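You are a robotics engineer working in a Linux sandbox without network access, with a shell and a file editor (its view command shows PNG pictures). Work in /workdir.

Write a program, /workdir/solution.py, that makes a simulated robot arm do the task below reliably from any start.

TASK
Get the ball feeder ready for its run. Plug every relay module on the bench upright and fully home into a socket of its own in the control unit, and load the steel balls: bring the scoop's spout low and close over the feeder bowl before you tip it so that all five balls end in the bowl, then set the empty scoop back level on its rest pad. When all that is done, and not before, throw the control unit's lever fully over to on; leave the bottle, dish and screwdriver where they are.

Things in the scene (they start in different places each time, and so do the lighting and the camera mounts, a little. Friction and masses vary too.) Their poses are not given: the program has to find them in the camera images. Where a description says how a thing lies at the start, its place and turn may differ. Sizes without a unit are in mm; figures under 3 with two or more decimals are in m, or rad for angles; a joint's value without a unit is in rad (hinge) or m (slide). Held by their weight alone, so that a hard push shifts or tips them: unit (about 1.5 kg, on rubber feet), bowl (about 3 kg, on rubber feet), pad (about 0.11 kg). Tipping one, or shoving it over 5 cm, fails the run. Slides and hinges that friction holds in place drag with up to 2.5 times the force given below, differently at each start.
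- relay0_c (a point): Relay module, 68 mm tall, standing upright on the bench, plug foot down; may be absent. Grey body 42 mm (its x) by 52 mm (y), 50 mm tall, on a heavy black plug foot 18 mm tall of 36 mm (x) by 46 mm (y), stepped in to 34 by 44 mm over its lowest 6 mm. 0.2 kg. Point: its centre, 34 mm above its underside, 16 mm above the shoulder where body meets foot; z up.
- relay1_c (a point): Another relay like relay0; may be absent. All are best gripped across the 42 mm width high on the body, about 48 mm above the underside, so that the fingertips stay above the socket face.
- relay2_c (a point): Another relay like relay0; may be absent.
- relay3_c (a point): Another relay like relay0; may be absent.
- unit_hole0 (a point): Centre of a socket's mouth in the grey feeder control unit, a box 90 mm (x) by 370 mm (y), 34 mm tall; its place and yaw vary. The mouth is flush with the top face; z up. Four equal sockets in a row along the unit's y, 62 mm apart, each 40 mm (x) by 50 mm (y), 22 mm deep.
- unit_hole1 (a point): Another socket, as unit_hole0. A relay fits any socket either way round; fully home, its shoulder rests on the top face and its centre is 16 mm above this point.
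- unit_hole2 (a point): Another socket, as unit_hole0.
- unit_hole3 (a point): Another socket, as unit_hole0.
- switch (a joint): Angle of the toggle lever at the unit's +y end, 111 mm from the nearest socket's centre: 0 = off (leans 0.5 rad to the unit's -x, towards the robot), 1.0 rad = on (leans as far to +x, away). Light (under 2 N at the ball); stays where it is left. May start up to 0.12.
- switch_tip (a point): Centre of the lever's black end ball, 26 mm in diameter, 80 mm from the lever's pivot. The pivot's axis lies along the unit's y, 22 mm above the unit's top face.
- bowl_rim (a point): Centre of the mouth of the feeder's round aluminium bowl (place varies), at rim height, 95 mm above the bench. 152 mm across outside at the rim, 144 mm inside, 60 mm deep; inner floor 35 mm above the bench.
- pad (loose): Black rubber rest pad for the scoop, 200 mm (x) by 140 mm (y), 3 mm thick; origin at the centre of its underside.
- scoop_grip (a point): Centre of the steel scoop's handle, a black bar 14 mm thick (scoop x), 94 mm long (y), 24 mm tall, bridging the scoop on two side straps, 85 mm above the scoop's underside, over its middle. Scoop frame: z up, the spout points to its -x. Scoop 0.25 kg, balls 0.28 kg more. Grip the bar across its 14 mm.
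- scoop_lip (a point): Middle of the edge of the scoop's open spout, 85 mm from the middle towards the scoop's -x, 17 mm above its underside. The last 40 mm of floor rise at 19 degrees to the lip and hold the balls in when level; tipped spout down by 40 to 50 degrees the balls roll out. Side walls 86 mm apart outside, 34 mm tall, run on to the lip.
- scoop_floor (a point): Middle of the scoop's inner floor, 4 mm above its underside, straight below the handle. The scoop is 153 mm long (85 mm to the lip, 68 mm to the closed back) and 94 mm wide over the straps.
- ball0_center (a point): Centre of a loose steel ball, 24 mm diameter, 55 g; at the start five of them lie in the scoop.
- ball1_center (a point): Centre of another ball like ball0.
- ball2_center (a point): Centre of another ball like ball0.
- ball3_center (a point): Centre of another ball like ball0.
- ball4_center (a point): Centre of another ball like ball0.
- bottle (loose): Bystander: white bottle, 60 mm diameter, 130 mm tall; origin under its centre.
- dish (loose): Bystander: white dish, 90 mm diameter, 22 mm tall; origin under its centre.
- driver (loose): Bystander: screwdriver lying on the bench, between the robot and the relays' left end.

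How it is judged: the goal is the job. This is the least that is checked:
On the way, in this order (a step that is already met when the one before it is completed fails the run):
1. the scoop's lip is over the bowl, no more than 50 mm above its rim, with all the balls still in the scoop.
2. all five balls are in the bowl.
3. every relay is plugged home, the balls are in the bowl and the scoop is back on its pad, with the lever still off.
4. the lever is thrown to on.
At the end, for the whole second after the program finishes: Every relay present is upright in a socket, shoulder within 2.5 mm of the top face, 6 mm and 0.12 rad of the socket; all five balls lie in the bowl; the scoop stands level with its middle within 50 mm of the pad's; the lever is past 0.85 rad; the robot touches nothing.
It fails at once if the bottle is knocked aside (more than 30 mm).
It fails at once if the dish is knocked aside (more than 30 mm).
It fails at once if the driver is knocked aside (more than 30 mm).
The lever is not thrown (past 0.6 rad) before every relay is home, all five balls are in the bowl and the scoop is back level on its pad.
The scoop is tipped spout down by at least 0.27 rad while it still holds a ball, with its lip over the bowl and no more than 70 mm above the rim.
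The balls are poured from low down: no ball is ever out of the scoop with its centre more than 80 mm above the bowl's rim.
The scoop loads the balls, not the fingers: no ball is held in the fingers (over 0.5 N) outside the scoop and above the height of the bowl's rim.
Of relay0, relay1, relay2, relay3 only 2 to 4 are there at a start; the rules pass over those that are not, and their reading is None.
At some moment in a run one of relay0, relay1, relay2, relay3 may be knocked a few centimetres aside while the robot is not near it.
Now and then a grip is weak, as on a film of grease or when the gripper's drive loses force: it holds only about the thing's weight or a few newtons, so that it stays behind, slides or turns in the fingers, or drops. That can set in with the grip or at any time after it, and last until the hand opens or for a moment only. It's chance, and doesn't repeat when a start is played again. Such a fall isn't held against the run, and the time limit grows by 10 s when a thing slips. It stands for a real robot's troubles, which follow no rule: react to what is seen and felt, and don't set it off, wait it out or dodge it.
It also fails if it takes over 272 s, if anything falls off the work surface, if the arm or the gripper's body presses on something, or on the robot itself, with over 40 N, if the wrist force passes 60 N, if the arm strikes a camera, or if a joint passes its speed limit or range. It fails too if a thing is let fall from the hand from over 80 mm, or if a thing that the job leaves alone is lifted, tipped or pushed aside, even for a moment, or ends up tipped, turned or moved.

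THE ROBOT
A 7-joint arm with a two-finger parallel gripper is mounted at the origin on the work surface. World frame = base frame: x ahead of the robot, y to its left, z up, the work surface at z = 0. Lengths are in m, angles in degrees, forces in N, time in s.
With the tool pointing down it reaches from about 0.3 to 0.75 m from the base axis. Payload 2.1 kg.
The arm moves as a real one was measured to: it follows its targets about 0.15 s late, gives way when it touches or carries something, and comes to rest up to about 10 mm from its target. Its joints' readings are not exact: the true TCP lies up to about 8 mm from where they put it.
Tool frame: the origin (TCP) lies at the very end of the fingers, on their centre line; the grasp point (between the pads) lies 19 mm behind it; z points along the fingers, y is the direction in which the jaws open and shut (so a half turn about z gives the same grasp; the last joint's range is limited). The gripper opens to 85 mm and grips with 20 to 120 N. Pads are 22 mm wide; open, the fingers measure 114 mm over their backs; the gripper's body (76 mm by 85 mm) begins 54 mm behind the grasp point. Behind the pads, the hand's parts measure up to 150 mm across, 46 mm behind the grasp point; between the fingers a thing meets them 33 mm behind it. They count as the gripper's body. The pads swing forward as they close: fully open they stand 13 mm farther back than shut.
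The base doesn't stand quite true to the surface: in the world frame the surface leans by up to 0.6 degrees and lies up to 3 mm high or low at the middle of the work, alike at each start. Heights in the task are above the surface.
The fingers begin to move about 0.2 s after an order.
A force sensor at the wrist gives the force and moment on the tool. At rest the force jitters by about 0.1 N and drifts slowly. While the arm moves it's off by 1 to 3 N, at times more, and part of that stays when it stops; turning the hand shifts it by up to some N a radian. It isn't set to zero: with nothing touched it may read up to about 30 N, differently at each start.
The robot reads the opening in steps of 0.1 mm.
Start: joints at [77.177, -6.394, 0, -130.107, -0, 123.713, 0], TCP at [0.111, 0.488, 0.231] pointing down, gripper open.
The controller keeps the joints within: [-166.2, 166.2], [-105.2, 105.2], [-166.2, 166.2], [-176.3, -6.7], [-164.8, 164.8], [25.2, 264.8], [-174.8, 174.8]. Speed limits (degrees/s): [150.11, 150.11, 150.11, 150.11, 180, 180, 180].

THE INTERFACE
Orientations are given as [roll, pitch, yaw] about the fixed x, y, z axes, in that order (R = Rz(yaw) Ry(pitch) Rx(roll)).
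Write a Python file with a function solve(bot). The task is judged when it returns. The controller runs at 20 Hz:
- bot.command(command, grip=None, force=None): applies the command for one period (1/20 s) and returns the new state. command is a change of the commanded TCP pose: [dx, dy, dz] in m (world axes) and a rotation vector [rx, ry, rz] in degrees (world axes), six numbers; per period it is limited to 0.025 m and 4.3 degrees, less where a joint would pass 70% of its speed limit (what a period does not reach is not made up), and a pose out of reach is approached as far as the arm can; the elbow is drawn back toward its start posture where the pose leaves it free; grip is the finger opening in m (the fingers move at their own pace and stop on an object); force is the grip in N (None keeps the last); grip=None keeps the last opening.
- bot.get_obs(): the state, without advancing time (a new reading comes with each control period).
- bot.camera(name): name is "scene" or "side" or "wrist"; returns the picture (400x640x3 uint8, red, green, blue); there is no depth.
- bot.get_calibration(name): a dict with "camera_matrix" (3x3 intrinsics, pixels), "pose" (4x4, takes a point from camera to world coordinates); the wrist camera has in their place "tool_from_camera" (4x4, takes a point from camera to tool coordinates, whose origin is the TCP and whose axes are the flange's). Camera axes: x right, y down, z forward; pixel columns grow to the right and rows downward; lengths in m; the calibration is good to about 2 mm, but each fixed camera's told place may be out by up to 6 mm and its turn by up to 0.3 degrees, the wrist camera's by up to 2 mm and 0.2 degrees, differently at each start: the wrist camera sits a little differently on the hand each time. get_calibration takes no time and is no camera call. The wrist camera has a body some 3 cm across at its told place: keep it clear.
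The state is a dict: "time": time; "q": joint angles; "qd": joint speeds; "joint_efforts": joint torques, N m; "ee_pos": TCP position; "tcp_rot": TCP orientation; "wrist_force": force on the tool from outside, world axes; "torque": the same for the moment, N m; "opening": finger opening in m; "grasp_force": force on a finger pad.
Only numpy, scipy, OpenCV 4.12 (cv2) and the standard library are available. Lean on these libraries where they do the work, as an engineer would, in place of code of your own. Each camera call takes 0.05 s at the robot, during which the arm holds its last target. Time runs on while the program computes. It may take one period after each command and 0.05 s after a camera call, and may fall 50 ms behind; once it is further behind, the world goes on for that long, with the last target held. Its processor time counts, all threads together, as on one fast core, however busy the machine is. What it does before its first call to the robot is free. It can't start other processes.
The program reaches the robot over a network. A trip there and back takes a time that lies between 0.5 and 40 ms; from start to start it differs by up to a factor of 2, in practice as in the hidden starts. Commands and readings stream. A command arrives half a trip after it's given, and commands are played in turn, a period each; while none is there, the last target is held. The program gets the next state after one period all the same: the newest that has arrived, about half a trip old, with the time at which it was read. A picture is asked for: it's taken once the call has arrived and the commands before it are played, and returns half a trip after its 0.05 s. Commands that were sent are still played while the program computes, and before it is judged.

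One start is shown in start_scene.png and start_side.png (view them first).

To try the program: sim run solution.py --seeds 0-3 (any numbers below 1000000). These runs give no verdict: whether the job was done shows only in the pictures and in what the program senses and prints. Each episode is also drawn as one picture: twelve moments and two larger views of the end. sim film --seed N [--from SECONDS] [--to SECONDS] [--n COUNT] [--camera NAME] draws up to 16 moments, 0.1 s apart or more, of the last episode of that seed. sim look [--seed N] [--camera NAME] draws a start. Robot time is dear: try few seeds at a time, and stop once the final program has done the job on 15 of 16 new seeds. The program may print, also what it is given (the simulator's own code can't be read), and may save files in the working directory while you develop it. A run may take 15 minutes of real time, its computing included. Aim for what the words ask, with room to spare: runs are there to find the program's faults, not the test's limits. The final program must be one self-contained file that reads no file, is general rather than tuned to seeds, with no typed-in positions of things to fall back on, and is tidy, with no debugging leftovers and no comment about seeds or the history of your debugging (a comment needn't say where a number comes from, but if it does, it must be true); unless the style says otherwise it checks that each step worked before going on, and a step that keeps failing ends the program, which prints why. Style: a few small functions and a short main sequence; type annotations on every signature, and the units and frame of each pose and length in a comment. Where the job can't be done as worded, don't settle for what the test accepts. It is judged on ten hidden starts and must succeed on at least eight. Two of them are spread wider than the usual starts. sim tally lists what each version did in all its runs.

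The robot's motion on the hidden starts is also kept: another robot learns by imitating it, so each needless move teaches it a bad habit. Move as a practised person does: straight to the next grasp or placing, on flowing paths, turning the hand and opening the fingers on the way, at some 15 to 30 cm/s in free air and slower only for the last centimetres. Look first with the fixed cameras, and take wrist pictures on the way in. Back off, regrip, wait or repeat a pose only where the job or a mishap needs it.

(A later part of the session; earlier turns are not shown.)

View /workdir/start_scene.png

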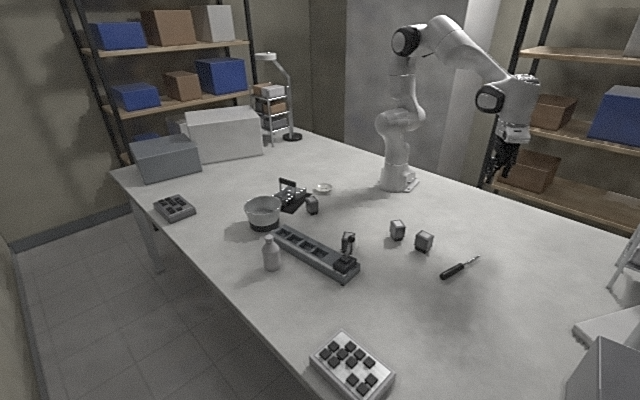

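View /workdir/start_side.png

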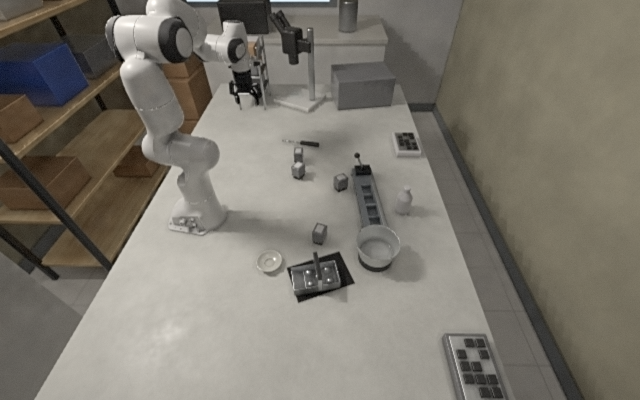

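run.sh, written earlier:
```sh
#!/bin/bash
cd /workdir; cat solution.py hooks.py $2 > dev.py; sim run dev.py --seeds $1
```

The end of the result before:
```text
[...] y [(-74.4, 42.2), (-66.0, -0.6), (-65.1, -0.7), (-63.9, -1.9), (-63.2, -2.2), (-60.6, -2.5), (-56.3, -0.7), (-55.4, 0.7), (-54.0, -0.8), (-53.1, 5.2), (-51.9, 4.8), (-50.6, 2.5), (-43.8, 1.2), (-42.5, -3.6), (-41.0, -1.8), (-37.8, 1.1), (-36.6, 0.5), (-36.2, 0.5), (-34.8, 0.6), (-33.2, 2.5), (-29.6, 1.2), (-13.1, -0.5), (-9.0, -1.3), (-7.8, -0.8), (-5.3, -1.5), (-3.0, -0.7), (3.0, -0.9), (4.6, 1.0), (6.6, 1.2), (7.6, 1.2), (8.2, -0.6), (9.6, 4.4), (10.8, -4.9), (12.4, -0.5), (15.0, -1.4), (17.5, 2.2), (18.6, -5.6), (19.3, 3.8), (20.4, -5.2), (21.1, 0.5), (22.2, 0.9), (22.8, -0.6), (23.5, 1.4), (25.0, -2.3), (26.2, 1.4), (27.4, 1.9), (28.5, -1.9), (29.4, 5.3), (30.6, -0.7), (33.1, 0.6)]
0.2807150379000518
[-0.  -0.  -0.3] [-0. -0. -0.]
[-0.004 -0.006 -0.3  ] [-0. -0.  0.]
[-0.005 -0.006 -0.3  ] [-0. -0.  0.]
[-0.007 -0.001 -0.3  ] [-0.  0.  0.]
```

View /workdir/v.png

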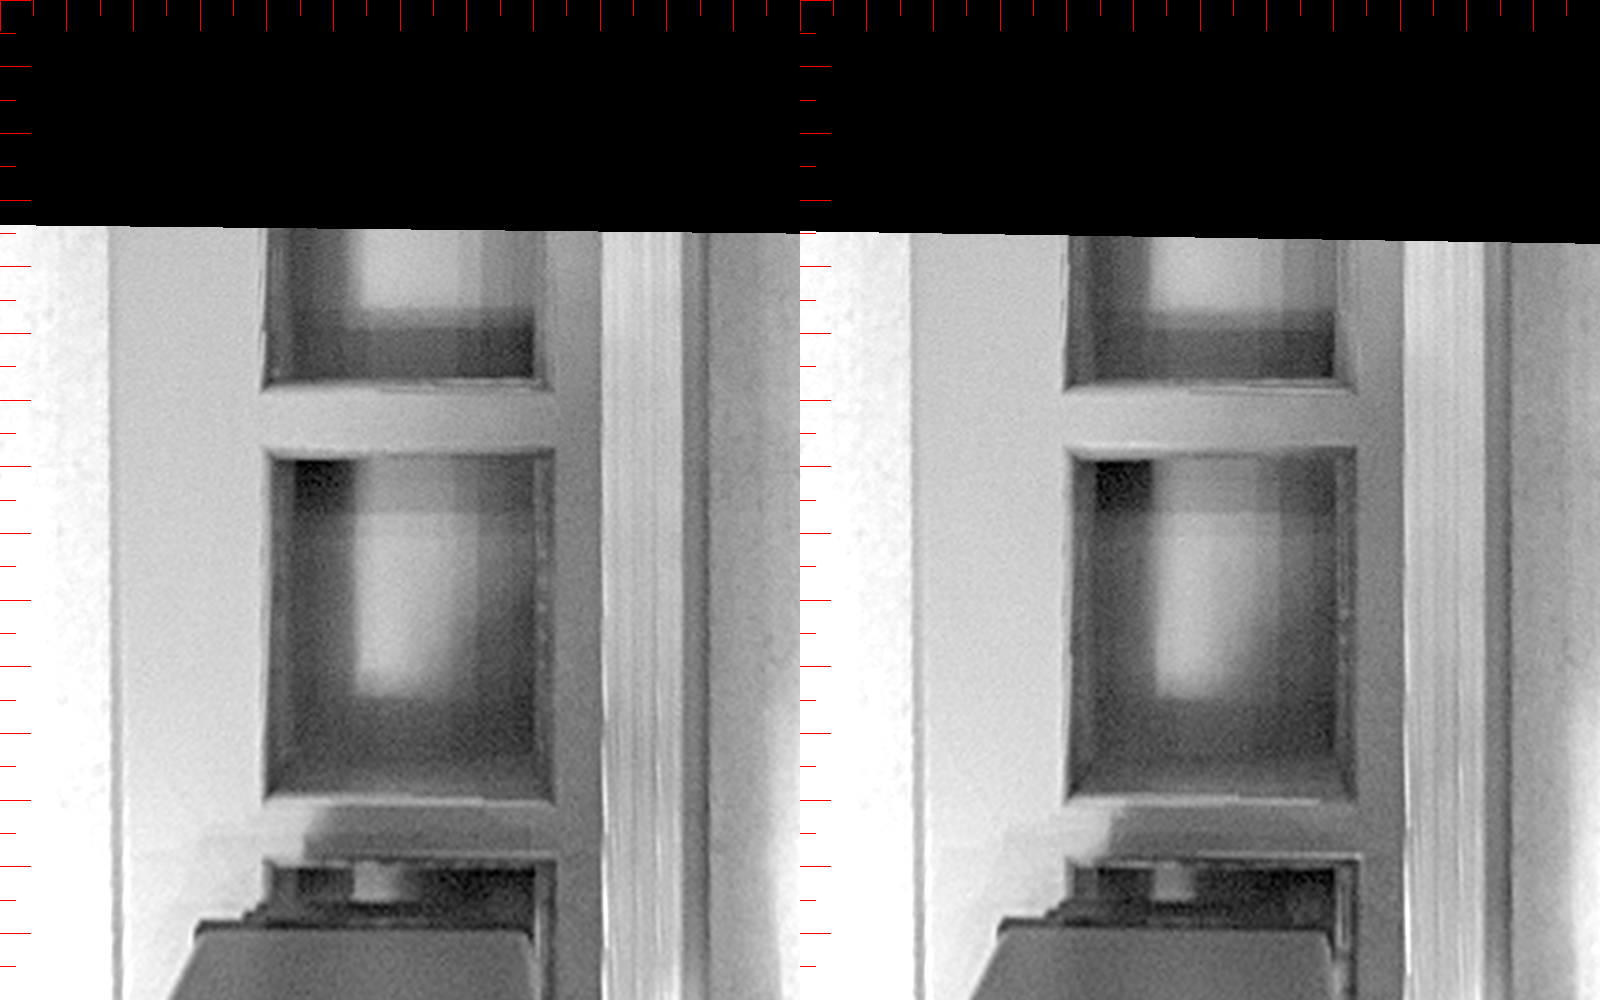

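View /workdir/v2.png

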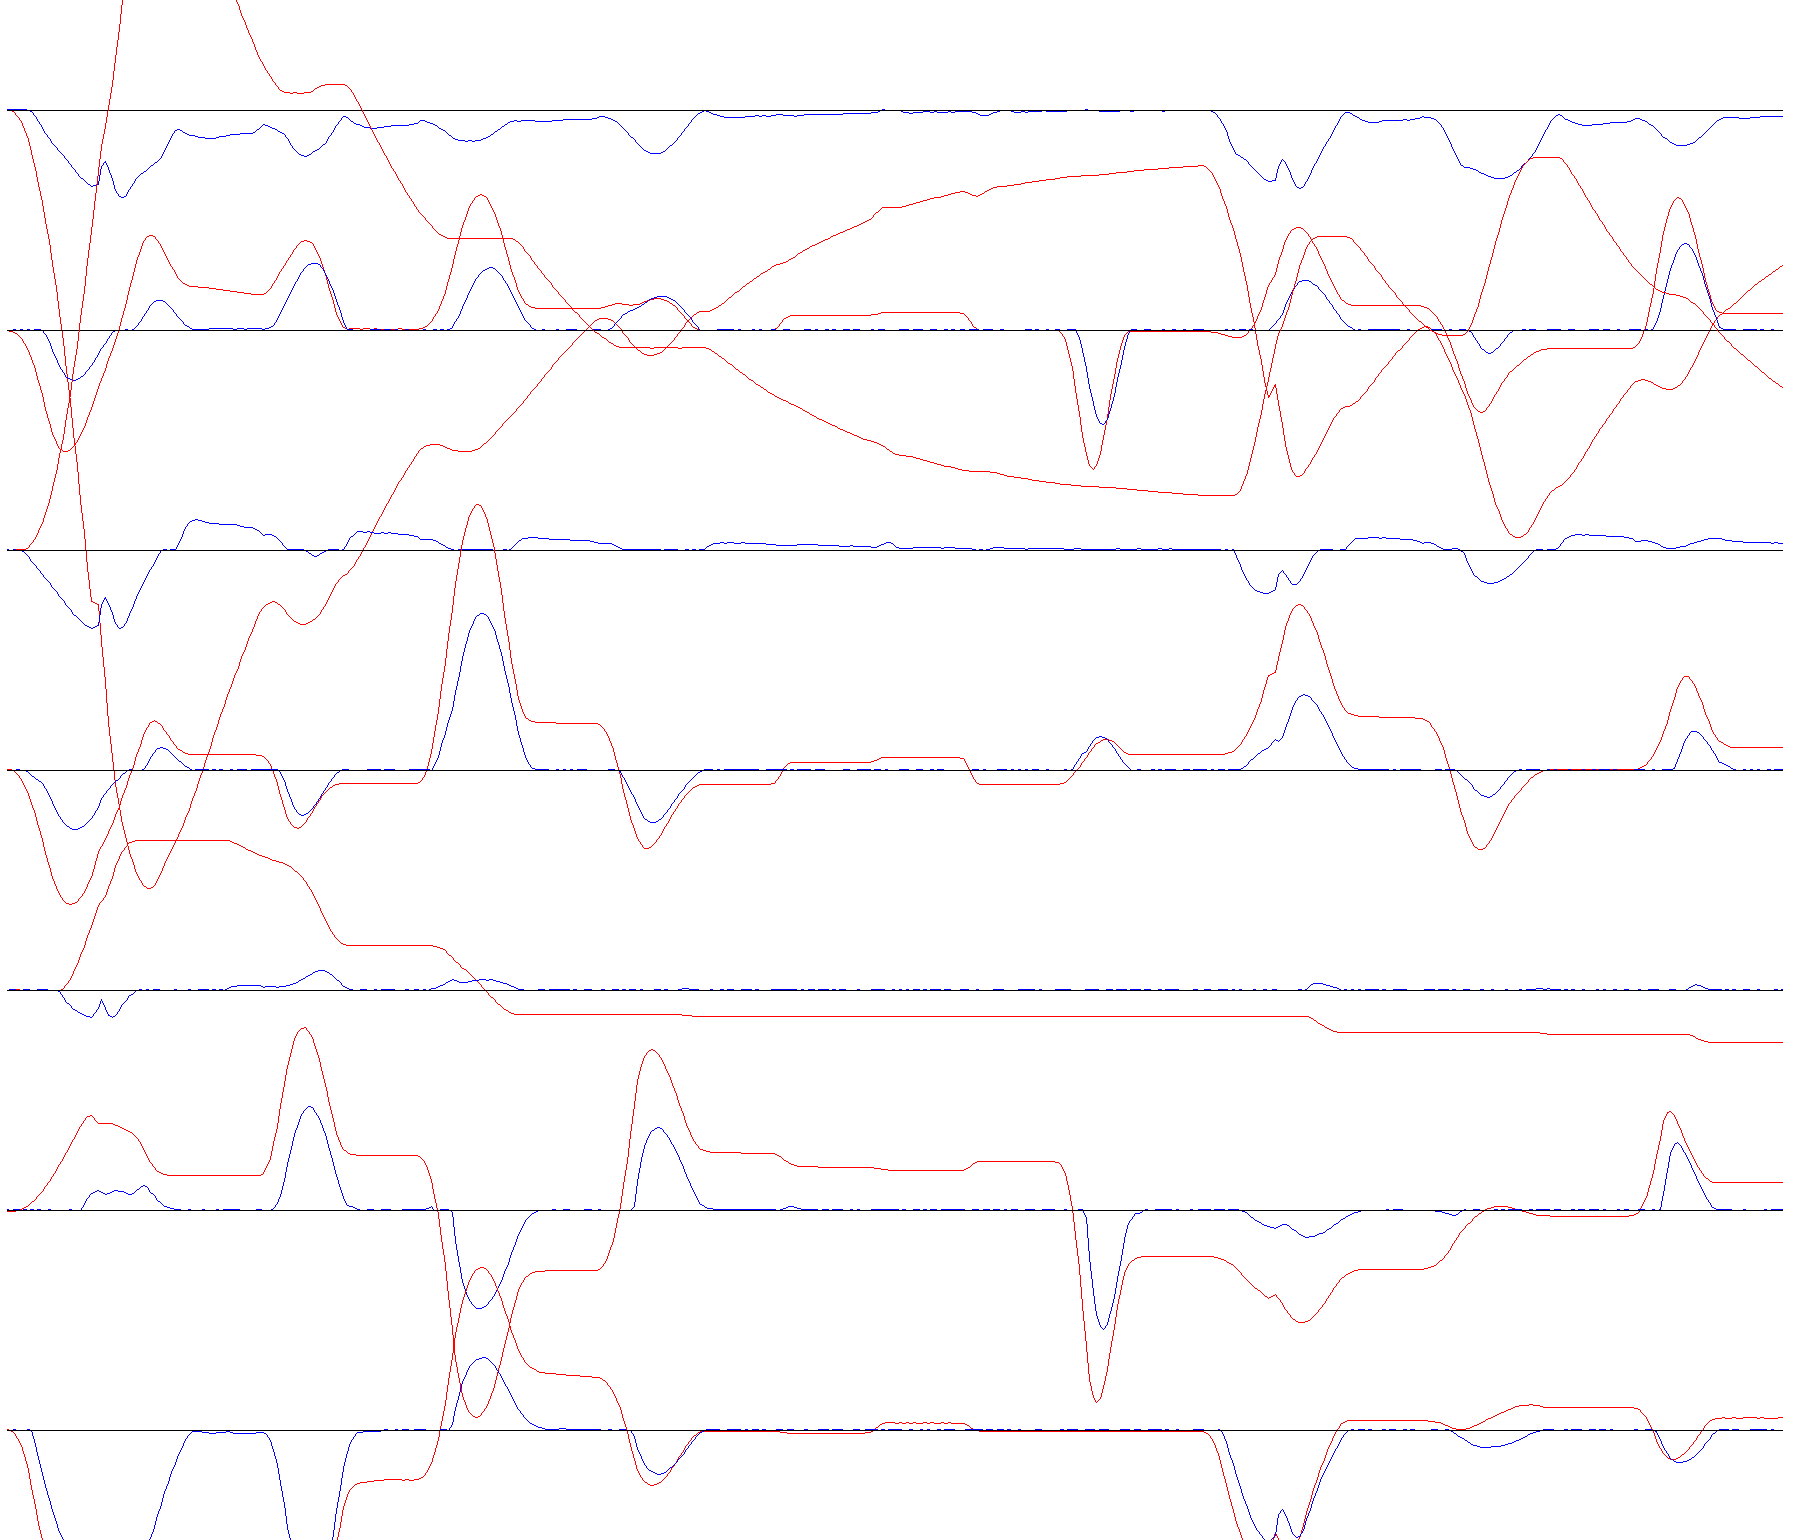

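```bash
cd /workdir; cat > ident2.py <<'E'
import numpy as np,pickle,cv2
from scipy.spatial.transform import Rotation as Rot
exec(open('ik.py').read().split('for b in')[0]); L=.281
np.set_printoptions(precision=3,suppress=True,linewidth=200)
d=pickle.load(open('data/p1.pkl','rb'))
T=np.array([o['time'] for _,_,o in d['log']]);Q=np.radians([o['q'] for _,_,o in d['log']]);V=np.radians([o['qd'] for _,_,o in d['log']]);TAU=np.array([o['joint_efforts'] for _,_,o in d['log']])
def replay(k,its=1):
    q=q0.copy();C=[]
    for p,qq,o in d['log']:
        R=Rot.from_quat(qq).as_matrix()
        for i in range(3):
            a,B,J=fk(q,L); Ji=np.linalg.pinv(J)
            q=q+Ji@np.r_[p-a,Rot.from_matrix(R@B.T).as_rotvec()]+(k*(np.eye(7)-Ji@J)@(q0-q) if i==0 else 0)
        C.append(q)
    return np.array(C)
for k in (0,.01,.02,.05,.1,.15,.2,.3): print(k,np.degrees(np.sqrt(((replay(k)-Q)**2).mean(0))))
print(np.degrees(Q[::25]))
print(TAU[::25])
E
python3 ident2.py
```

```text
0.2807150379000518
0 [30.652  4.875 33.105  1.936 12.876  2.479  9.273]
0.01 [20.459  2.573 22.055  1.845  7.773  2.088  5.995]
0.02 [18.874  2.387 20.437  1.839  7.039  2.089  5.541]
0.05 [17.799  2.229 19.322  1.834  6.468  2.087  5.218]
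0.1 [17.419  2.145 18.911  1.83   6.235  2.082  5.09 ]
0.15 [17.29   2.11  18.769  1.828  6.156  2.081  5.046]
0.2 [17.225  2.091 18.696  1.827  6.117  2.08   5.024]
0.3 [17.159  2.071 18.622  1.826  6.081  2.08   5.004]
[[  77.179   -6.439    0.002 -130.167    0.003  123.706   -0.001]
 [  67.61   -12.476  -10.823 -138.641   -2.413  124.378  -22.613]
 [  52.259  -10.095  -20.004 -138.208   -4.274  127.966  -53.996]
 [  45.425   -9.641  -13.234 -138.18    -3.675  128.013  -55.284]
 [  37.962   -0.206  -12.408 -143.078   -1.268  141.74   -83.04 ]
 [  33.182   -0.136   -8.902 -140.596   -0.807  141.613  -82.951]
 [  27.638    9.02    -7.879 -116.3      0.707  126.324  -71.654]
 [  24.363    9.956   -5.775 -116.909    0.708  126.311  -71.547]
 [  17.859   14.951   -5.49  -123.753    0.751  137.475  -77.661]
 [  16.128   14.954   -3.841 -123.752    0.752  137.669  -77.659]
 [  15.308   14.953   -2.689 -123.749    0.746  137.726  -77.66 ]
 [  14.521   14.951   -2.209 -123.75     0.751  137.73   -77.661]
 [  14.189   14.448   -1.818 -123.275    0.75   137.717  -77.662]
 [  13.957    6.084   -1.621 -120.222    0.75   127.141  -77.661]
 [   7.479    6.085   -4.392 -119.402    0.751  126.528  -86.082]
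 [  -5.683   13.249   -8.764 -107.393    1.21   121.51  -104.303]
 [  -8.75    13.252   -6.138 -107.319    1.211  121.39  -104.304]
 [ -24.503   11.352  -11.208 -110.207    1.213  121.192 -107.499]
 [ -28.628   11.352   -8.52  -110.208    1.267  121.192 -107.518]
 [ -35.049   21.731   -6.468 -106.843    1.492  127.428 -111.489]]
[[ -0.173 -26.57   -0.271  23.016   0.688   2.442  -0.024]
 [  1.922 -23.897   3.259  22.532  -0.021   3.364  -0.246]
 [ -0.499 -21.851   3.099  23.3     0.976   3.343  -0.357]
 [ -1.273 -21.741   1.503  21.803   1.536   3.38   -0.436]
 [ -0.956 -26.525   0.933  19.651   1.363   3.447  -0.364]
 [ -1.154 -26.806   0.643  22.428   1.437   1.833   0.451]
 [ -0.825 -34.875   0.497  23.98    1.398   1.773   0.381]
 [ -1.43  -34.142  -0.173  21.577   0.832   3.398  -0.405]
 [ -0.867 -36.234   0.406  20.352   1.213   3.376  -0.346]
 [ -0.778 -36.162   0.759  21.288   0.762   3.394  -0.297]
 [ -0.945 -36.169   0.807  21.502   0.491   3.384  -0.113]
 [ -0.541 -36.304   1.235  20.253   0.266   3.215  -0.233]
 [ -0.773 -42.741   1.05   23.55    0.158   1.838  -0.15 ]
 [ -0.812 -34.211   1.068  23.081   0.117   1.743  -0.154]
 [ -1.688 -34.149  -1.535  24.116   0.331   1.8    -0.395]
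 [ -1.012 -37.713   0.006  24.546   1.419   1.807  -0.326]
 [ -2.177 -38.607  -0.941  23.766   0.716   1.801  -0.348]
 [  0.019 -38.748  -0.888  23.671   1.579   2.443  -0.356]
 [ -1.013 -39.234   0.101  24.321   0.995   2.551  -0.141]
 [ -0.407 -42.84    0.285  23.891   1.462   3.463  -0.38 ]]
```

```bash
cd /workdir; cat >> ident2.py <<'E'
print('---')
def replay(k,W):
    q=q0.copy();C=[]
    for p,qq,o in d['log']:
        R=Rot.from_quat(qq).as_matrix()
        for i in range(3):
            a,B,J=fk(q,L); Ji=np.linalg.pinv(J)
            q=q+Ji@np.r_[p-a,Rot.from_matrix(R@B.T).as_rotvec()]+(k*(np.eye(7)-Ji@J)@(W*(q0-q)) if i==0 else 0)
        C.append(q)
    return np.array(C)
for W in ([0,0,1,0,0,0,0],[0,1,1,1,1,1,0],[0,0,1,0,1,0,0]):
  for k in (.02,.04,.05,.06,.08,.1,.15): print(W,k,np.degrees(np.sqrt(((replay(k,np.array(W))[:-2]-Q[2:])**2).mean(0))))
E
python3 ident2.py | sed -n '/---/,$p'
```

```text
---
[0, 0, 1, 0, 0, 0, 0] 0.02 [3.69  0.976 3.991 1.208 1.79  1.592 1.84 ]
[0, 0, 1, 0, 0, 0, 0] 0.04 [1.527 0.945 1.374 1.205 0.755 1.601 1.411]
[0, 0, 1, 0, 0, 0, 0] 0.05 [2.754 0.948 2.617 1.204 0.743 1.603 1.423]
[0, 0, 1, 0, 0, 0, 0] 0.06 [3.641 0.951 3.515 1.204 0.805 1.604 1.457]
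[0, 0, 1, 0, 0, 0, 0] 0.08 [4.829 0.957 4.714 1.203 0.95  1.605 1.532]
[0, 0, 1, 0, 0, 0, 0] 0.1 [5.584 0.961 5.474 1.203 1.067 1.605 1.596]
[0, 0, 1, 0, 0, 0, 0] 0.15 [6.638 0.966 6.529 1.203 1.251 1.607 1.708]
[0, 1, 1, 1, 1, 1, 0] 0.02 [3.022 0.966 3.28  1.207 1.544 1.594 1.701]
[0, 1, 1, 1, 1, 1, 0] 0.04 [1.973 0.946 1.825 1.204 0.73  1.602 1.394]
[0, 1, 1, 1, 1, 1, 0] 0.05 [3.128 0.949 2.997 1.204 0.767 1.603 1.425]
[0, 1, 1, 1, 1, 1, 0] 0.06 [3.967 0.953 3.848 1.204 0.847 1.604 1.468]
[0, 1, 1, 1, 1, 1, 0] 0.08 [5.091 0.959 4.982 1.203 0.998 1.605 1.55 ]
[0, 1, 1, 1, 1, 1, 0] 0.1 [5.805 0.963 5.698 1.203 1.111 1.606 1.616]
[0, 1, 1, 1, 1, 1, 0] 0.15 [6.796 0.967 6.688 1.203 1.284 1.607 1.727]
[0, 0, 1, 0, 1, 0, 0] 0.02 [3.235 0.97  3.514 1.207 1.639 1.594 1.755]
[0, 0, 1, 0, 1, 0, 0] 0.04 [1.818 0.946 1.665 1.204 0.744 1.602 1.406]
[0, 0, 1, 0, 1, 0, 0] 0.05 [3.004 0.949 2.868 1.204 0.762 1.603 1.43 ]
[0, 0, 1, 0, 1, 0, 0] 0.06 [3.862 0.953 3.738 1.204 0.835 1.604 1.469]
[0, 0, 1, 0, 1, 0, 0] 0.08 [5.01  0.959 4.896 1.203 0.984 1.605 1.548]
[0, 0, 1, 0, 1, 0, 0] 0.1 [5.738 0.962 5.628 1.203 1.099 1.606 1.613]
[0, 0, 1, 0, 1, 0, 0] 0.15 [6.749 0.967 6.64  1.203 1.275 1.607 1.724]
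```

```bash
cd /workdir; sed -n '1,/^T=np/p' ident2.py > ident3.py; cat >> ident3.py <<'E'
def replay(k):
    q=q0.copy();C=[];W=np.eye(7)[2]
    for p,qq,o in d['log']:
        R=Rot.from_quat(qq).as_matrix()
        for i in range(3):
            a,B,J=fk(q,L); Ji=np.linalg.pinv(J)
            q=q+Ji@np.r_[p-a,Rot.from_matrix(R@B.T).as_rotvec()]+(k*(np.eye(7)-Ji@J)@(W*(q0-q)) if i==0 else 0)
        C.append(q)
    return np.array(C)
def frames(q):
    T=np.eye(4);F=[]
    for a,d_,al,t in zip(A,D,AL,q):
        c,s,ca,sa=np.cos(t),np.sin(t),np.cos(al),np.sin(al)
        T=T@np.array([[c,-s,0,a],[s*ca,c*ca,-sa,-d_*sa],[s*sa,c*sa,ca,d_*ca],[0,0,0,1]]);F.append(T)
    return F
def grav(q):
    F=frames(q);G=np.zeros((7,28))
    for l in range(7):
        for j in range(l+1):
            G[j,4*l]=np.cross(F[j][:3,2],F[l][:3,3]-F[j][:3,3])[2]
            for c in range(3): G[j,4*l+1+c]=np.cross(F[j][:3,2],F[l][:3,c])[2]
    return G
G=np.array([grav(q) for q in Q]); best=None
for LL in (.107,.281):
  Js=np.array([fk(q,LL)[2] for q in Q])
  for k in (.03,.033,.036):
    C=replay(k)
    for lag in (0,.5,1,1.5):
        Cl=np.array([np.interp(np.arange(len(C))-lag,np.arange(len(C)),C[:,j]) for j in range(7)]).T
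        X=[]
        for e,v,J,g in zip(Cl-Q,V,Js,G):
            X.append(np.c_[np.diag(e),J[:3].T@J[:3]@e,J[3:].T@J[3:]@e,-np.diag(v),-J[:3].T@J[:3]@v,-J[3:].T@J[3:]@v,g])
        X=np.array(X); w=np.linalg.lstsq(X.reshape(-1,46),TAU.ravel(),rcond=1e-6)[0]; r=(X@w-TAU).std()
        print(LL,k,lag,'%.3f'%r,w[:18].round(1))
        if best is None or r<best[0]: best=(r,w)
net=TAU-G@best[1][18:]
for j in range(7):
    m=abs(V[:,j])>.01; acc=np.gradient(V[:,j],T)
    print(j,np.linalg.lstsq(np.c_[np.sign(V[m,j]),V[m,j],acc[m],np.ones(m.sum())],net[m,j],rcond=None)[0])
E
python3 ident3.py
```

```text
0.2807150379000518
0.107 0.03 0 0.342 [-20.5  28.2 -18.8  18.3  48.9  26.   12.5 460.1   3.4  -2.9   3.   -4.1   4.    4.4   3.9   1.8  50.8   0.6]
0.107 0.03 0.5 0.310 [-18.9  25.7 -19.1  19.5  48.5  27.3  11.9 576.6   6.3  -2.5   3.   -4.2   4.2   3.4   3.6   1.5  52.5   1. ]
0.107 0.03 1 0.281 [-16.   21.9 -19.6  20.   47.7  28.3  11.1 725.    9.1  -2.2   3.3  -4.6   4.3   2.3   3.1   1.2  51.6   1.3]
0.107 0.03 1.5 0.273 [-13.6  21.3 -20.4  19.7  46.8  29.   10.6 823.5  10.5  -2.1   3.8  -4.8   4.    0.9   2.5   0.9  40.2   1.2]
0.107 0.033 0 0.317 [ 41.5  30.2  37.6  17.8  64.6  26.7  13.1 402.7   4.8   2.    2.4   1.5   3.2   8.9   4.1   2.   47.6   0.7]
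0.107 0.033 0.5 0.283 [ 39.8  26.5  38.5  18.2  65.9  28.2  12.4 523.    8.    0.6   2.1   0.1   3.3   8.    3.8   1.7  51.1   1.1]
0.107 0.033 1 0.253 [ 37.3  21.5  36.7  18.1  66.6  29.1  11.6 674.9  10.9  -0.7   2.2  -1.8   3.3   6.9   3.4   1.4  51.5   1.3]
0.107 0.033 1.5 0.249 [ 35.6  20.3  33.1  17.7  67.1  29.8  11.  773.1  12.4  -1.8   2.7  -3.5   3.1   5.2   2.7   1.1  41.    1.2]
0.107 0.036 0 0.217 [ 42.9  36.2  68.3  22.   50.3  23.7  12.9 389.7   6.9   7.6   5.3  11.5   5.1   7.6   3.4   2.   37.    1.4]
0.107 0.036 0.5 0.169 [ 40.6  33.2  70.3  22.8  50.8  25.1  12.4 508.2  10.    6.    5.1   9.5   5.2   6.9   3.2   1.7  40.6   1.7]
0.107 0.036 1 0.126 [ 37.2  28.9  69.9  22.8  51.5  26.   11.7 656.6  12.6   4.3   5.    6.9   5.1   6.1   2.8   1.4  41.5   1.8]
0.107 0.036 1.5 0.132 [ 34.6  28.   68.1  22.4  52.4  26.8  11.2 751.2  13.7   2.8   5.3   4.2   4.7   4.9   2.2   1.1  31.6   1.6]
0.281 0.03 0 0.405 [-33.9  63.8  -2.8  13.3  40.5  30.9  16.5 299.9  -6.8  -5.4   8.   -1.1   2.8   2.8   4.5   2.3  31.2  -1.7]
0.281 0.03 0.5 0.396 [-36.3  71.2  -1.1  12.9  38.1  34.   16.5 352.9  -6.1  -5.    8.4  -1.    2.7   1.2   4.3   1.9  30.2  -1.5]
0.281 0.03 1 0.394 [-38.2  79.4   0.3  11.5  35.   37.   16.2 409.3  -5.4  -4.6   8.7  -1.1   2.5  -0.5   3.9   1.5  26.9  -1.3]
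0.281 0.03 1.5 0.400 [-38.7  86.1   0.7   9.9  32.   39.3  15.6 444.7  -4.   -4.1   8.3  -1.5   2.2  -2.    3.3   1.1  19.5  -1. ]
0.281 0.033 0 0.364 [ 57.2  62.6  50.6  15.8  53.3  29.8  15.4 247.4  -1.    3.4   7.5   5.1   2.8   7.    4.4   2.3  26.   -0.6]
0.281 0.033 0.5 0.354 [ 59.6  69.1  53.4  14.9  50.9  32.9  15.2 300.5   0.8   1.9   7.7   4.    2.6   5.3   4.2   2.   26.   -0.3]
0.281 0.033 1 0.352 [ 62.6  76.6  53.6  13.1  47.6  36.   14.7 355.9   2.6   0.3   8.    2.4   2.3   3.4   3.9   1.6  23.7  -0.1]
0.281 0.033 1.5 0.360 [ 64.8  82.9  51.5  11.3  44.8  38.3  13.8 388.3   4.7  -1.5   7.6   0.6   2.    1.7   3.3   1.2  17.1   0.1]
0.281 0.036 0 0.262 [ 57.8  67.9  61.3  18.5  41.2  27.9  15.4 252.2   0.9   9.3   9.8  11.4   4.7   7.7   3.8   2.3  18.8   0.1]
0.281 0.036 0.5 0.244 [ 59.9  75.2  61.7  18.3  38.3  30.7  15.4 306.    2.5   8.   10.2  10.    4.6   6.2   3.6   2.   18.5   0.4]
0.281 0.036 1 0.242 [ 62.1  83.4  60.3  17.1  35.1  33.4  15.1 362.5   3.9   6.5  10.5   8.1   4.3   4.6   3.3   1.6  16.    0.5]
0.281 0.036 1.5 0.253 [ 63.4  89.9  58.3  15.8  32.7  35.5  14.4 396.1   5.5   4.7  10.    6.1   3.9   3.    2.7   1.2   9.4   0.6]
0 [ 0.425  0.918  2.413 -0.425]
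1 [ 1.642  0.007  2.074 -0.976]
2 [ 0.785  0.933  2.218 -0.134]
3 [0.802 0.038 0.839 0.57 ]
4 [ 1.106 -0.766  0.149  0.042]
5 [ 0.846 -0.02  -0.053  0.11 ]
6 [0.373 0.029 0.041 0.007]
```

```bash
cd /workdir; cat > plant.py <<'E'
import numpy as np,pickle
from scipy.spatial.transform import Rotation as Rot
A=[0,0,0,.0825,-.0825,0,.088];D=[.333,0,.316,0,.384,0,0];AL=np.radians([0,-90,90,90,-90,90,90])
q0=np.radians([77.177,-6.394,0,-130.107,0,123.713,0])
def frames(q):
    T=np.eye(4);F=[]
    for a,d_,al,t in zip(A,D,AL,q):
        c,s,ca,sa=np.cos(t),np.sin(t),np.cos(al),np.sin(al)
        T=T@np.array([[c,-s,0,a],[s*ca,c*ca,-sa,-d_*sa],[s*sa,c*sa,ca,d_*ca],[0,0,0,1]]);F.append(T)
    return np.array(F)
def fk(q,L,F=None):
    F=frames(q) if F is None else F; p=F[6,:3,3]+L*F[6,:3,2]; Z=F[:,:3,2]
    return p,F[6,:3,:3],np.vstack([np.cross(Z,p-F[:,:3,3]).T,Z.T])
MS=[4.97,.65,3.23,3.59,1.23,1.67,1.8]; CM=np.array([[0,0,-.05],[0,-.03,0],[.027,.04,-.066],[-.053,.104,.027],[-.012,.04,-.038],[.06,-.014,-.01],[0,0,.125]]); IN=[.02,.02,.03,.03,.03,.004,.006]
def mass(F):
    M=np.diag([.6,.6,.45,.45,.15,.1,.05])
    for l in range(7):
        c=F[l,:3,:3]@CM[l]+F[l,:3,3]; Z=F[:,:3,2]*(np.arange(7)<=l)[:,None]; Jv=np.cross(Z,c-F[:,:3,3])
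        M=M+MS[l]*Jv@Jv.T+IN[l]*Z@Z.T
    return M
FR=np.array([.6,1.2,.8,1.0,.9,.82,.38])
class Plant:
    def __init__(s,fr=FR,lat=0,bias=np.zeros(7),q=q0):
        s.q=q.copy();s.v=np.zeros(7);s.qc=q.copy();s.p,s.R,_=fk(q,.281);s.fr=fr;s.t=0;s.lat=lat;s.bias=bias;s.load=0;s.h=[(s.q.copy(),s.v.copy())]*20;s.cq=[q.copy()]*20
    def get_obs(s):
        q,v=s.h[-1-s.lat]; p,R,_=fk(q,.281)
        return dict(time=s.t,q=np.degrees(q),qd=np.degrees(v),ee_pos=p,tcp_rot=Rot.from_matrix(R).as_euler('xyz',degrees=True),wrist_force=np.zeros(3),opening=.05,grasp_force=0)
    def command(s,c,*a):
        c=np.array(c); s.p=s.p+c[:3]*min(1,.025/max(np.linalg.norm(c[:3]),1e-9)); s.R=Rot.from_rotvec(c[3:]*min(1,4.3/max(np.linalg.norm(c[3:]),1e-9)),degrees=True).as_matrix()@s.R
        q=s.qc
        for i in range(2):
            a,B,J=fk(q,.281); Ji=J.T@np.linalg.inv(J@J.T)
            q=q+Ji@np.r_[s.p-a,Rot.from_matrix(s.R@B.T).as_rotvec()]-(.036*(np.eye(7)-Ji@J)[2]*q[2] if i==0 else 0)
        s.run(q); return s.get_obs()
    def run(s,qn):
        F=frames(s.q); J=fk(s.q,.107,F)[2]; M=mass(F); dt=.00625
        K=np.diag([40,30,50,25,35,25,10.])+J.T*[750,750,750,15,15,15]@J; Dm=np.diag([4,6,5,5,3,2,1.])+J.T*[37,37,37,2,2,2]@J
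        ext=s.bias-fk(s.q,.281,F)[2][2]*s.load; Am=M+dt*Dm; Ai=np.linalg.inv(Am); f=np.zeros(7); dg=np.diag(Ai)
        for i in range(8):
            s.cq.append(s.qc+(qn-s.qc)*(i+1)/8); 
            v=Ai@(M@s.v+dt*(K@(s.cq[-3-s.lat]-s.q)+ext))
            for it in range(4): f=np.clip(f-.7*(v+dt*Ai@f)/(dt*dg),-s.fr,s.fr)
            s.v=v+dt*Ai@f; s.q=s.q+dt*s.v; s.h.append((s.q,s.v))
        s.qc=qn; s.t+=.05
if __name__=='__main__':
    from scipy.optimize import least_squares
    np.set_printoptions(precision=2,suppress=True,linewidth=200)
    d=pickle.load(open('data/p1.pkl','rb')); holds={p[3] for p in d['pics']}
    def res(x):
        P=Plant(x[:7],0,x[7:]); out=[]
        for i,(p,qq,o) in enumerate(d['log']):
            if i in holds: P.run(P.qc)
            m=P.command(np.r_[p-P.p,(Rot.from_quat(qq)*Rot.from_matrix(P.R).inv()).as_rotvec(degrees=True)])
            out.append(np.r_[(m['ee_pos']-o['ee_pos'])*1e3,((m['tcp_rot']-o['tcp_rot']+180)%360-180)*4])
        return np.array(out)
    x=np.r_[FR,np.zeros(7)]; print(res(x).std(0))
    r=least_squares(lambda x:np.r_[res(x-1).ravel(),(x-1)[7:]*10],x+1,diff_step=.02,max_nfev=7); print(r.x-1,res(r.x-1).std(0))
E
time python3 plant.py
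```

```text
[3.37 3.96 3.06 0.53 0.41 1.75]
[ 2.66  2.11  3.43  1.15  1.04  0.84  0.51 -0.02  0.88  1.92 -0.42  0.37 -0.19 -0.11] [2.26 2.95 2.55 0.5  1.   1.69]

real	1m48.697s
user	1m50.605s
sys	0m0.193s
```

```bash
cd /workdir; sed -i 's/s.cq\[-3-s.lat\]/s.cq[-s.dl-s.lat]/; s/^class Plant:/class Plant:\n    dl=3/' plant.py; sed -i '/^    x=np.r_\[FR/,$d' plant.py; cat >> plant.py <<'E'
    for dl in (6,8,10,12): Plant.dl=dl; x=np.r_[FR,np.zeros(7)]; print(dl,res(x).std(0))
    Plant.dl=9
    r=least_squares(lambda x:np.r_[res(x-1).ravel(),(x-1)[7:]*10],x+1,diff_step=.02,max_nfev=6); print(r.x-1,res(r.x-1).std(0))
E
time OMP_NUM_THREADS=1 python3 plant.py
```

```text
6 [2.47 2.82 2.26 0.43 0.39 1.25]
8 [1.92 2.08 1.76 0.38 0.38 0.92]
10 [1.47 1.39 1.34 0.33 0.37 0.59]
12 [1.21 0.88 1.07 0.3  0.38 0.28]
[ 1.54  1.93  1.82  0.98  0.96  0.85  0.43 -0.    0.87  0.99 -0.43  0.19 -0.16 -0.05] [0.85 1.2  1.   0.29 0.47 0.75]

real	1m19.507s
user	1m19.252s
sys	0m0.173s
```

```bash
cd /workdir; sed -i '/^    for dl in/,$d' plant.py; sed -i 's/s.cq=\[q.copy()\]\*20/s.cq=[q.copy()]*40/' plant.py; cat >> plant.py <<'E'
    Plant.dl=13
    r=least_squares(lambda x:np.r_[res(x-1).ravel(),(x-1)[7:]*10],np.r_[FR,np.zeros(7)]+1,diff_step=.02,max_nfev=7); print(r.x-1,res(r.x-1).std(0))
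    for dl in (11,12,14,15): Plant.dl=dl; print(dl,res(r.x-1).std(0))
E
time OMP_NUM_THREADS=1 python3 plant.py
```

```text
[ 0.87  1.81  0.7   0.85  0.88  0.86  0.38  0.    0.84  0.22 -0.42  0.02 -0.13 -0.01] [0.51 0.67 0.59 0.23 0.17 0.18]
11 [0.67 1.02 0.64 0.25 0.16 0.43]
12 [0.5  0.77 0.55 0.24 0.16 0.28]
14 [0.7  0.79 0.76 0.23 0.18 0.21]
15 [0.97 1.05 0.98 0.24 0.2  0.34]

real	1m12.218s
user	1m11.951s
sys	0m0.197s
```

```bash
cd /workdir; python3 - <<'E'
s=open('solution.py').read()
a=s.index('class Robot:'); b=s.index('    def move(self')
new='''# Modified Denavit-Hartenberg links (a, d, alpha), and the distance from the last one to flange and TCP.
LINKS = ((0, 0.333, 0), (0, 0, -np.pi / 2), (0, 0.316, np.pi / 2), (0.0825, 0, np.pi / 2),
         (-0.0825, 0.384, -np.pi / 2), (0, 0, np.pi / 2), (0.088, 0, np.pi / 2))
FLANGE, TCP = 0.107, 0.281
# Impedance and friction that reproduce the arm's logged motion (SI units; per joint, or xyz + rotation).
JOINT_STIFFNESS, FLANGE_STIFFNESS = np.diag([40, 30, 50, 25, 35, 25, 10]), np.repeat([750, 15], 3)
JOINT_DAMPING, FLANGE_DAMPING = np.diag([4, 6, 5, 5, 3, 2, 1]), np.repeat([37, 2], 3)
JOINT_FRICTION = np.array([0.8, 1.6, 0.7, 0.85, 0.85, 0.85, 0.38])
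G = dict(fr=0.85, v0=0.01, lam=2.0, kp=0.3, ki=0.05, lag=0.05, acc=0.003, d=3.0, kd=0.0)


def jacobians(joints: Array) -> tuple[Array, Array]:
    """World-frame Jacobians of the flange and of the TCP."""
    frame, frames = np.eye(4), []
    for (a, d, alpha), angle in zip(LINKS, joints):
        c, s = np.cos(alpha), np.sin(alpha)
        frame = frame @ np.array([[1, 0, 0, a], [0, c, -s, 0], [0, s, c, 0], [0, 0, 0, 1]]) @ pose((0, 0, d), angle)
        frames.append(frame)
    axes, origins = np.array(frames)[:, :3, 2], np.array(frames)[:, :3, 3]
    flange, tcp = (np.c_[np.cross(axes, apply(frame, (0, 0, z)) - origins), axes].T for z in (FLANGE, TCP))
    return flange, tcp


def twist(start: Array, end: Array) -> Array:
    """Shift and rotation vector, in world axes, from one pose to another."""
    return np.r_[end[:3, 3] - start[:3, 3], Rotation.from_matrix(end[:3, :3] @ start[:3, :3].T).as_rotvec()]


def displaced(frame: Array, by: Array) -> Array:
    """A pose moved by a twist."""
    result = pose(frame[:3, 3] + by[:3])
    result[:3, :3] = Rotation.from_rotvec(by[3:]).as_matrix() @ frame[:3, :3]
    return result


def drag_offset(joints: Array, velocity: Array, error: Array) -> Array:
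    """Twist by which the target must lead the hand to overcome the arm's damping and joint friction."""
    flange, tcp = jacobians(joints)
    inverse = tcp.T @ np.linalg.inv(tcp @ tcp.T + 1e-4 * np.eye(6))
    elbow_return = -0.7 * joints[2] * (np.eye(7) - inverse @ tcp)[2]
    torque = (JOINT_DAMPING + flange.T * FLANGE_DAMPING @ flange) @ inverse @ velocity
    torque += G['fr'] * JOINT_FRICTION * np.tanh((inverse @ (velocity + G['lam'] * error) + elbow_return) / G['v0'])
    return tcp @ np.linalg.solve(JOINT_STIFFNESS + flange.T * FLANGE_STIFFNESS @ flange, torque)


class Robot:
    """Streams smoothed hand targets, makes up for the arm's drag and sag, and takes pictures."""
    SMOOTHING = np.hanning(10)[1:-1] / np.hanning(10).sum()

    def __init__(self, bot: Any) -> None:
        self.bot, self.state = bot, bot.get_obs()
        self.aim = np.r_[self.state["ee_pos"], np.radians(self.state["tcp_rot"])]  # hand, before smoothing
        self.aim[3] %= 2 * np.pi
        self.aims = deque([self.aim] * len(self.SMOOTHING), len(self.SMOOTHING))
        self.path = deque([self.aim] * 6, 6)  # smoothed hands, as far back as the arm lags
        self.sent, self.trim = hand_pose(self.aim), np.zeros(6)
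        self.trimming = np.ones(6)  # 0 for a coordinate held back by a contact
        self.opening, self.squeeze = 0.085, 60.0
        self.watch: Callable[[], None] | None = None  # called after every step

    @property
    def hand(self) -> Array:
        """The measured hand."""
        angles = self.aim[3:] + wrap(np.radians(self.state["tcp_rot"]) - self.aim[3:])
        return np.r_[self.state["ee_pos"], angles]

    @property
    def force(self) -> Array:
        """Wrist force in world axes, not zeroed."""
        return np.array(self.state["wrist_force"])

    def step(self) -> None:
        """Play one control period."""
        self.aims.append(self.aim)
        self.path.append(self.SMOOTHING @ np.array(self.aims))
        older, old, new = (hand_pose(self.path[i]) for i in (-3, -2, -1))
        velocity = twist(old, new) / PERIOD
        acceleration = (velocity - twist(older, old) / PERIOD) / PERIOD
        due = np.array([np.interp(5 - G['d'], range(6), c) for c in np.array(self.path).T])
        error = twist(hand_pose(self.hand), hand_pose(due)) * self.trimming
        pace = np.linalg.norm((self.path[1] - self.path[2])[:3]) / PERIOD
        error /= 1 + (pace / 0.15) ** 2
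        limit = np.repeat([0.015, 0.04], 3)
        self.trim = np.clip(self.trim + G['ki'] * error, -limit, limit)
        lead = drag_offset(np.radians(self.state["q"]), velocity, error) - G['lag'] * velocity
        lead[:3] += G['acc'] * acceleration[:3]
        change = twist(self.sent, displaced(new, lead + G['kp'] * error + self.trim))
        change /= max(1, np.linalg.norm(change[:3]) / 0.024, np.linalg.norm(change[3:]) / 0.074)
        self.state = self.bot.command(np.r_[change[:3], np.degrees(change[3:])], self.opening, self.squeeze)
        self.sent = displaced(self.sent, change)
        if self.watch:
            self.watch()

'''
s=s[:a]+new+s[b:]
open('solution.py','w').write(s)
E
cat > tune.py <<'E'
import os; os.environ['OMP_NUM_THREADS']='1'; os.environ['OPENBLAS_NUM_THREADS']='1'
import numpy as np, solution as S, plant as P, sys
from multiprocessing import Pool
np.set_printoptions(precision=3,suppress=True,linewidth=200)
P.Plant.dl=12
def scen(a,verbose=False):
    g,seed=a; S.G.update(g); r=np.random.default_rng(seed)
    pl=P.Plant(np.array([.87,1.7,.7,.85,.88,.86,.38])*r.uniform(.75,1.25,7),seed%4,np.array([0,.8,.2,-.4,0,-.1,0])*r.uniform(-1,1.5,7)); R=S.Robot(pl); log=[]; cm=[]
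    R.watch=lambda:(log.append(np.r_[R.hand-R.aim,R.hand]),cm.append(R.sent[:3,3]))
    def hold(): pl.run(pl.qc); R.state=pl.get_obs()
    E=[]
    def mark(n=1,w=(1,1,1)): E.extend([np.r_[l[:3]*w,l[3:6]*.06]*1e3 for l in log[-n:]])
    a=S.down((r.uniform(.33,.5),r.uniform(-.05,.35),.13),r.uniform(.3,2.6)); R.move(a); R.move(S.at_height(a,.115),.16); R.wait(.15); hold()
    a=a+np.r_[r.normal(0,.006,2),0,0,0,r.normal(0,.12)]; R.move(S.at_height(a,.08),.16); R.move(S.at_height(a,.034),.1); mark(4,(.5,.5,0)); R.wait(.4); mark(1,(.5,.5,.5)); R.wait(.3); mark(4,(.5,.5,.5))
    pl.load=2; b=S.down((r.uniform(.48,.68),r.uniform(-.05,.25),.1),1.57+r.normal(0,.1)); R.move(S.at_height(a,.1)); R.move(b); R.move(S.at_height(b,.088),.16); R.wait(.3); mark(1,(.3,.3,.3)); hold()
    b=b+np.r_[r.normal(0,.005,2),0,0,0,r.normal(0,.02)]; R.move(S.at_height(b,.076),.08); R.wait(.3); R.move(S.at_height(b,.046),.04); mark(10,(1,1,0)); R.wait(.6); mark(5,(.7,.7,.7))
    E=np.array(E); rough=np.sqrt((np.diff(cm,3,axis=0)**2).sum(1).mean())*1e3
    if verbose: print(np.array(log)[:,:6]*[1e3,1e3,1e3,57,57,57])
    return np.sqrt((E**2).sum(1).mean()),rough,np.abs(E[-15:-5,:2]).max()
K=list(S.G)[:-1]
def cost(p,g,seeds=range(8)):
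    r=np.array(p.map(scen,[(g,s) for s in seeds])); return r[:,0].mean()+.12*r[:,1].mean(),r
if __name__=='__main__':
  with Pool(4) as p:
    g=dict(S.G); c,r=cost(p,g); print(c,r.T)
    for it,f in enumerate((1.6,1.4,1.25,1.15)):
        for k in K:
            for m in (f,1/f):
                ok=False
                while True:
                    h=dict(g); h[k]*=m**(.3 if k in('d','fr') else 1); c2,r2=cost(p,h)
                    if c2<c-.003: g,c,r,ok=h,c2,r2,True
                    else: break
                if ok: break
        print(c,{k:round(v,4) for k,v in g.items()},r.T,flush=True)
    print(cost(p,g,range(8,24))[1].T)
E
time python3 tune.py
```

```text
1.5985741814179797 [[0.805 1.104 1.343 1.195 1.061 1.195 1.346 1.797]
 [3.208 3.206 3.235 2.585 3.2   2.594 2.87  3.615]
 [0.623 1.449 1.573 0.891 1.019 1.365 1.145 1.395]]
1.1966341783636474 {'fr': 0.9787, 'v0': 0.041, 'lam': 2.0, 'kp': 0.1875, 'ki': 0.0312, 'lag': 0.0312, 'acc': 0.0077, 'd': 3.0, 'kd': 0.0} [[0.69  0.956 0.944 1.053 0.971 1.046 1.037 1.117]
 [1.756 2.387 1.707 1.642 2.33  1.543 1.417 1.875]
 [1.462 1.752 1.611 1.086 1.615 1.736 0.924 0.963]]
1.1565628353600763 {'fr': 0.9787, 'v0': 0.0293, 'lam': 1.4286, 'kp': 0.2625, 'ki': 0.0437, 'lag': 0.0312, 'acc': 0.0077, 'd': 3.0, 'kd': 0.0} [[0.629 0.786 0.914 1.052 0.784 0.826 0.981 1.204]
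 [2.218 2.619 1.971 2.022 2.509 1.849 1.716 2.397]
 [1.093 1.108 1.403 1.023 1.125 1.391 0.773 0.906]]
1.1407728044801335 {'fr': 0.9787, 'v0': 0.0293, 'lam': 1.4286, 'kp': 0.2625, 'ki': 0.0437, 'lag': 0.0312, 'acc': 0.0077, 'd': 3.2077, 'kd': 0.0} [[0.703 0.846 0.912 0.925 0.838 0.968 0.816 1.019]
 [2.263 2.634 1.996 2.06  2.514 1.87  1.733 2.417]
 [1.211 1.787 1.583 0.989 1.277 1.492 1.023 0.744]]
1.120448957159613 {'fr': 0.9787, 'v0': 0.0293, 'lam': 1.4286, 'kp': 0.2283, 'ki': 0.0503, 'lag': 0.0359, 'acc': 0.0077, 'd': 3.2077, 'kd': 0.0} [[0.611 0.857 0.882 0.985 0.825 0.799 0.863 1.072]
 [2.233 2.622 1.96  2.032 2.486 1.832 1.693 2.399]
 [1.08  1.723 1.376 0.989 1.208 1.24  0.76  0.7  ]]
[[0.881 0.956 0.744 1.14  0.976 0.884 0.956 0.909 0.995 0.972 0.843 0.953 0.778 0.823 0.735 1.41 ]
 [2.419 1.84  1.954 2.435 2.643 2.711 2.63  2.371 1.752 2.479 2.011 1.874 2.566 2.162 2.096 2.672]
 [1.063 0.915 0.965 1.66  1.316 1.727 0.927 0.993 1.402 1.607 0.693 1.179 1.285 1.818 0.831 1.418]]

real	1m38.015s
user	5m27.028s
sys	0m0.746s
```

```bash
cd /workdir; python3 - <<'E'
s=open('solution.py').read()
def rep(a,b):
    global s
    assert s.count(a)==1,(a,s.count(a)); s=s.replace(a,b)
rep("G = dict(fr=0.85, v0=0.01, lam=2.0, kp=0.3, ki=0.05, lag=0.05, acc=0.003, d=3.0, kd=0.0)\n","")
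rep("G['fr'] * JOINT_FRICTION * np.tanh((inverse @ (velocity + G['lam'] * error) + elbow_return) / G['v0'])","JOINT_FRICTION * np.tanh((inverse @ (velocity + 1.5 * error) + elbow_return) / 0.03)")
rep("[self.aim] * 6, 6)","[self.aim] * 4, 4)")
a=s.index("        older, old, new ="); b=s.index("        change /= max(1")
s=s[:a]+'''        due, older, old, new = (hand_pose(hand) for hand in self.path)
        velocity = twist(old, new) / PERIOD
        acceleration = (velocity - twist(older, old) / PERIOD) / PERIOD
        pace = np.linalg.norm(twist(due, older)[:3]) / PERIOD
        error = twist(hand_pose(self.hand), due) * self.trimming / (1 + (pace / 0.15) ** 2)
        limit = np.repeat([0.015, 0.04], 3)
        self.trim = np.clip(self.trim + 0.05 * error, -limit, limit)
        lead = drag_offset(np.radians(self.state["q"]), velocity, error) - 0.035 * velocity
        lead[:3] += 0.007 * acceleration[:3]
        change = twist(self.sent, displaced(new, lead + 0.25 * error + self.trim))
'''+s[b:]
rep("            self.aims.extend([self.aim] * len(self.aims))\n","            self.aims.extend([self.aim] * len(self.aims))\n            self.path.extend([self.aim] * len(self.path))\n")
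rep("[rectangle(42, 52, 34, -1, 10, y * 1e3) for y in SOCKET_Y] + [rectangle(89, 369, 34, 0, 14)])","[rectangle(42, 52, 34, -1, 12, y * 1e3) for y in SOCKET_Y]\n                 + [rectangle(90, 370, 34, -1, 10), line((29, 120), (29, -175), 34, 0, 12)])")
rep("        robot.settle(0.0012)\n","        robot.settle(0.002)\n")
rep("home[2] + 0.024), 0.1)","home[2] + 0.026), 0.08)")
rep("RELAY_TCP_Z + 0.035), yaw_of","RELAY_TCP_Z + 0.04), yaw_of")
open('solution.py','w').write(s)
E
time ./run.sh 0
```

```text
seed 0: ran (43.6 s, 0.78 s of it while the program computed)
  peaks (forces smoothed over 0.04 s; joint_speed as a share of its limit): {'wrist_N': 11.14, 'joint_speed': 0.48}
  printed:
    0.10 relay? [0.416 0.192] 0.67 0.68 45.00
    0.10 relay? [ 0.5   -0.083] 0.51 0.62 90.00
    0.10 relay? [0.325 0.368] 0.38 0.59 15.00
    0.10 relay? [0.266 0.277] 0.30 0.32 0.00
    0.10 relay? [0.253 0.325] 0.23 0.22 0.00
    0.10 relay? [0.768 0.056] 0.22 0.28 150.00
    2.13 relay [0.3337 0.369  0.0022] 4.86 0.98 from [0.325 0.368 0.   ] 15.00
    5.53 held [-1.0085  2.0816  1.2694] [0.3124 0.1566 0.0397] 1.00
    5.53 unit [0.5718 0.1486 0.003 ] -6.17 0.85 from [0.565 0.145 0.   ] -6.00
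    7.03 pressed [0.6927 1.0903 0.2104]
    8.68 relay [0.4241 0.1917 0.0028] 50.68 0.98 from [0.416 0.192 0.   ] 45.00
    12.18 held [-0.8063  0.5002  0.152 ] [0.0799 0.0068 0.0755] 1.00
    12.18 unit [0.5729 0.1474 0.0034] -6.18 0.98 from [0.5718 0.1486 0.003 ] -6.17
    13.83 pressed [ 0.8119 -0.322  -0.5825]
    15.93 relay [ 0.5074 -0.0835  0.0059] 95.79 0.93 from [ 0.5   -0.083  0.   ] 90.00
    19.68 held [-0.6223  0.829  -0.5309] [ 0.22   -0.208  -0.5546] 1.00
    19.68 unit [0.5736 0.1465 0.0034] -6.15 0.75 from [0.5729 0.1474 0.0034] -6.18
    21.08 pressed [0.6961 0.5681 1.1079]
    22.94 bowl [ 0.6357 -0.2389  0.0064] 0.72 from [ 0.635 -0.235  0.   ]
    24.29 scoop [ 0.4951 -0.4342  0.0089] -22.66 0.93 pad [ 0.485 -0.415  0.   ] -12.00
    34.64 set down [1.5547 0.8701 0.305 ]
    38.65 unit [0.5838 0.1533 0.0022] -6.99 0.49 from [0.5736 0.1465 0.0034] -6.15
    41.35 lever False
    saved data/r_21451855.pkl
seed 0 drawn, picture: /workdir/pics/film_15_0.png
1 run

real	1m48.959s
user	0m0.048s
sys	0m0.015s
```

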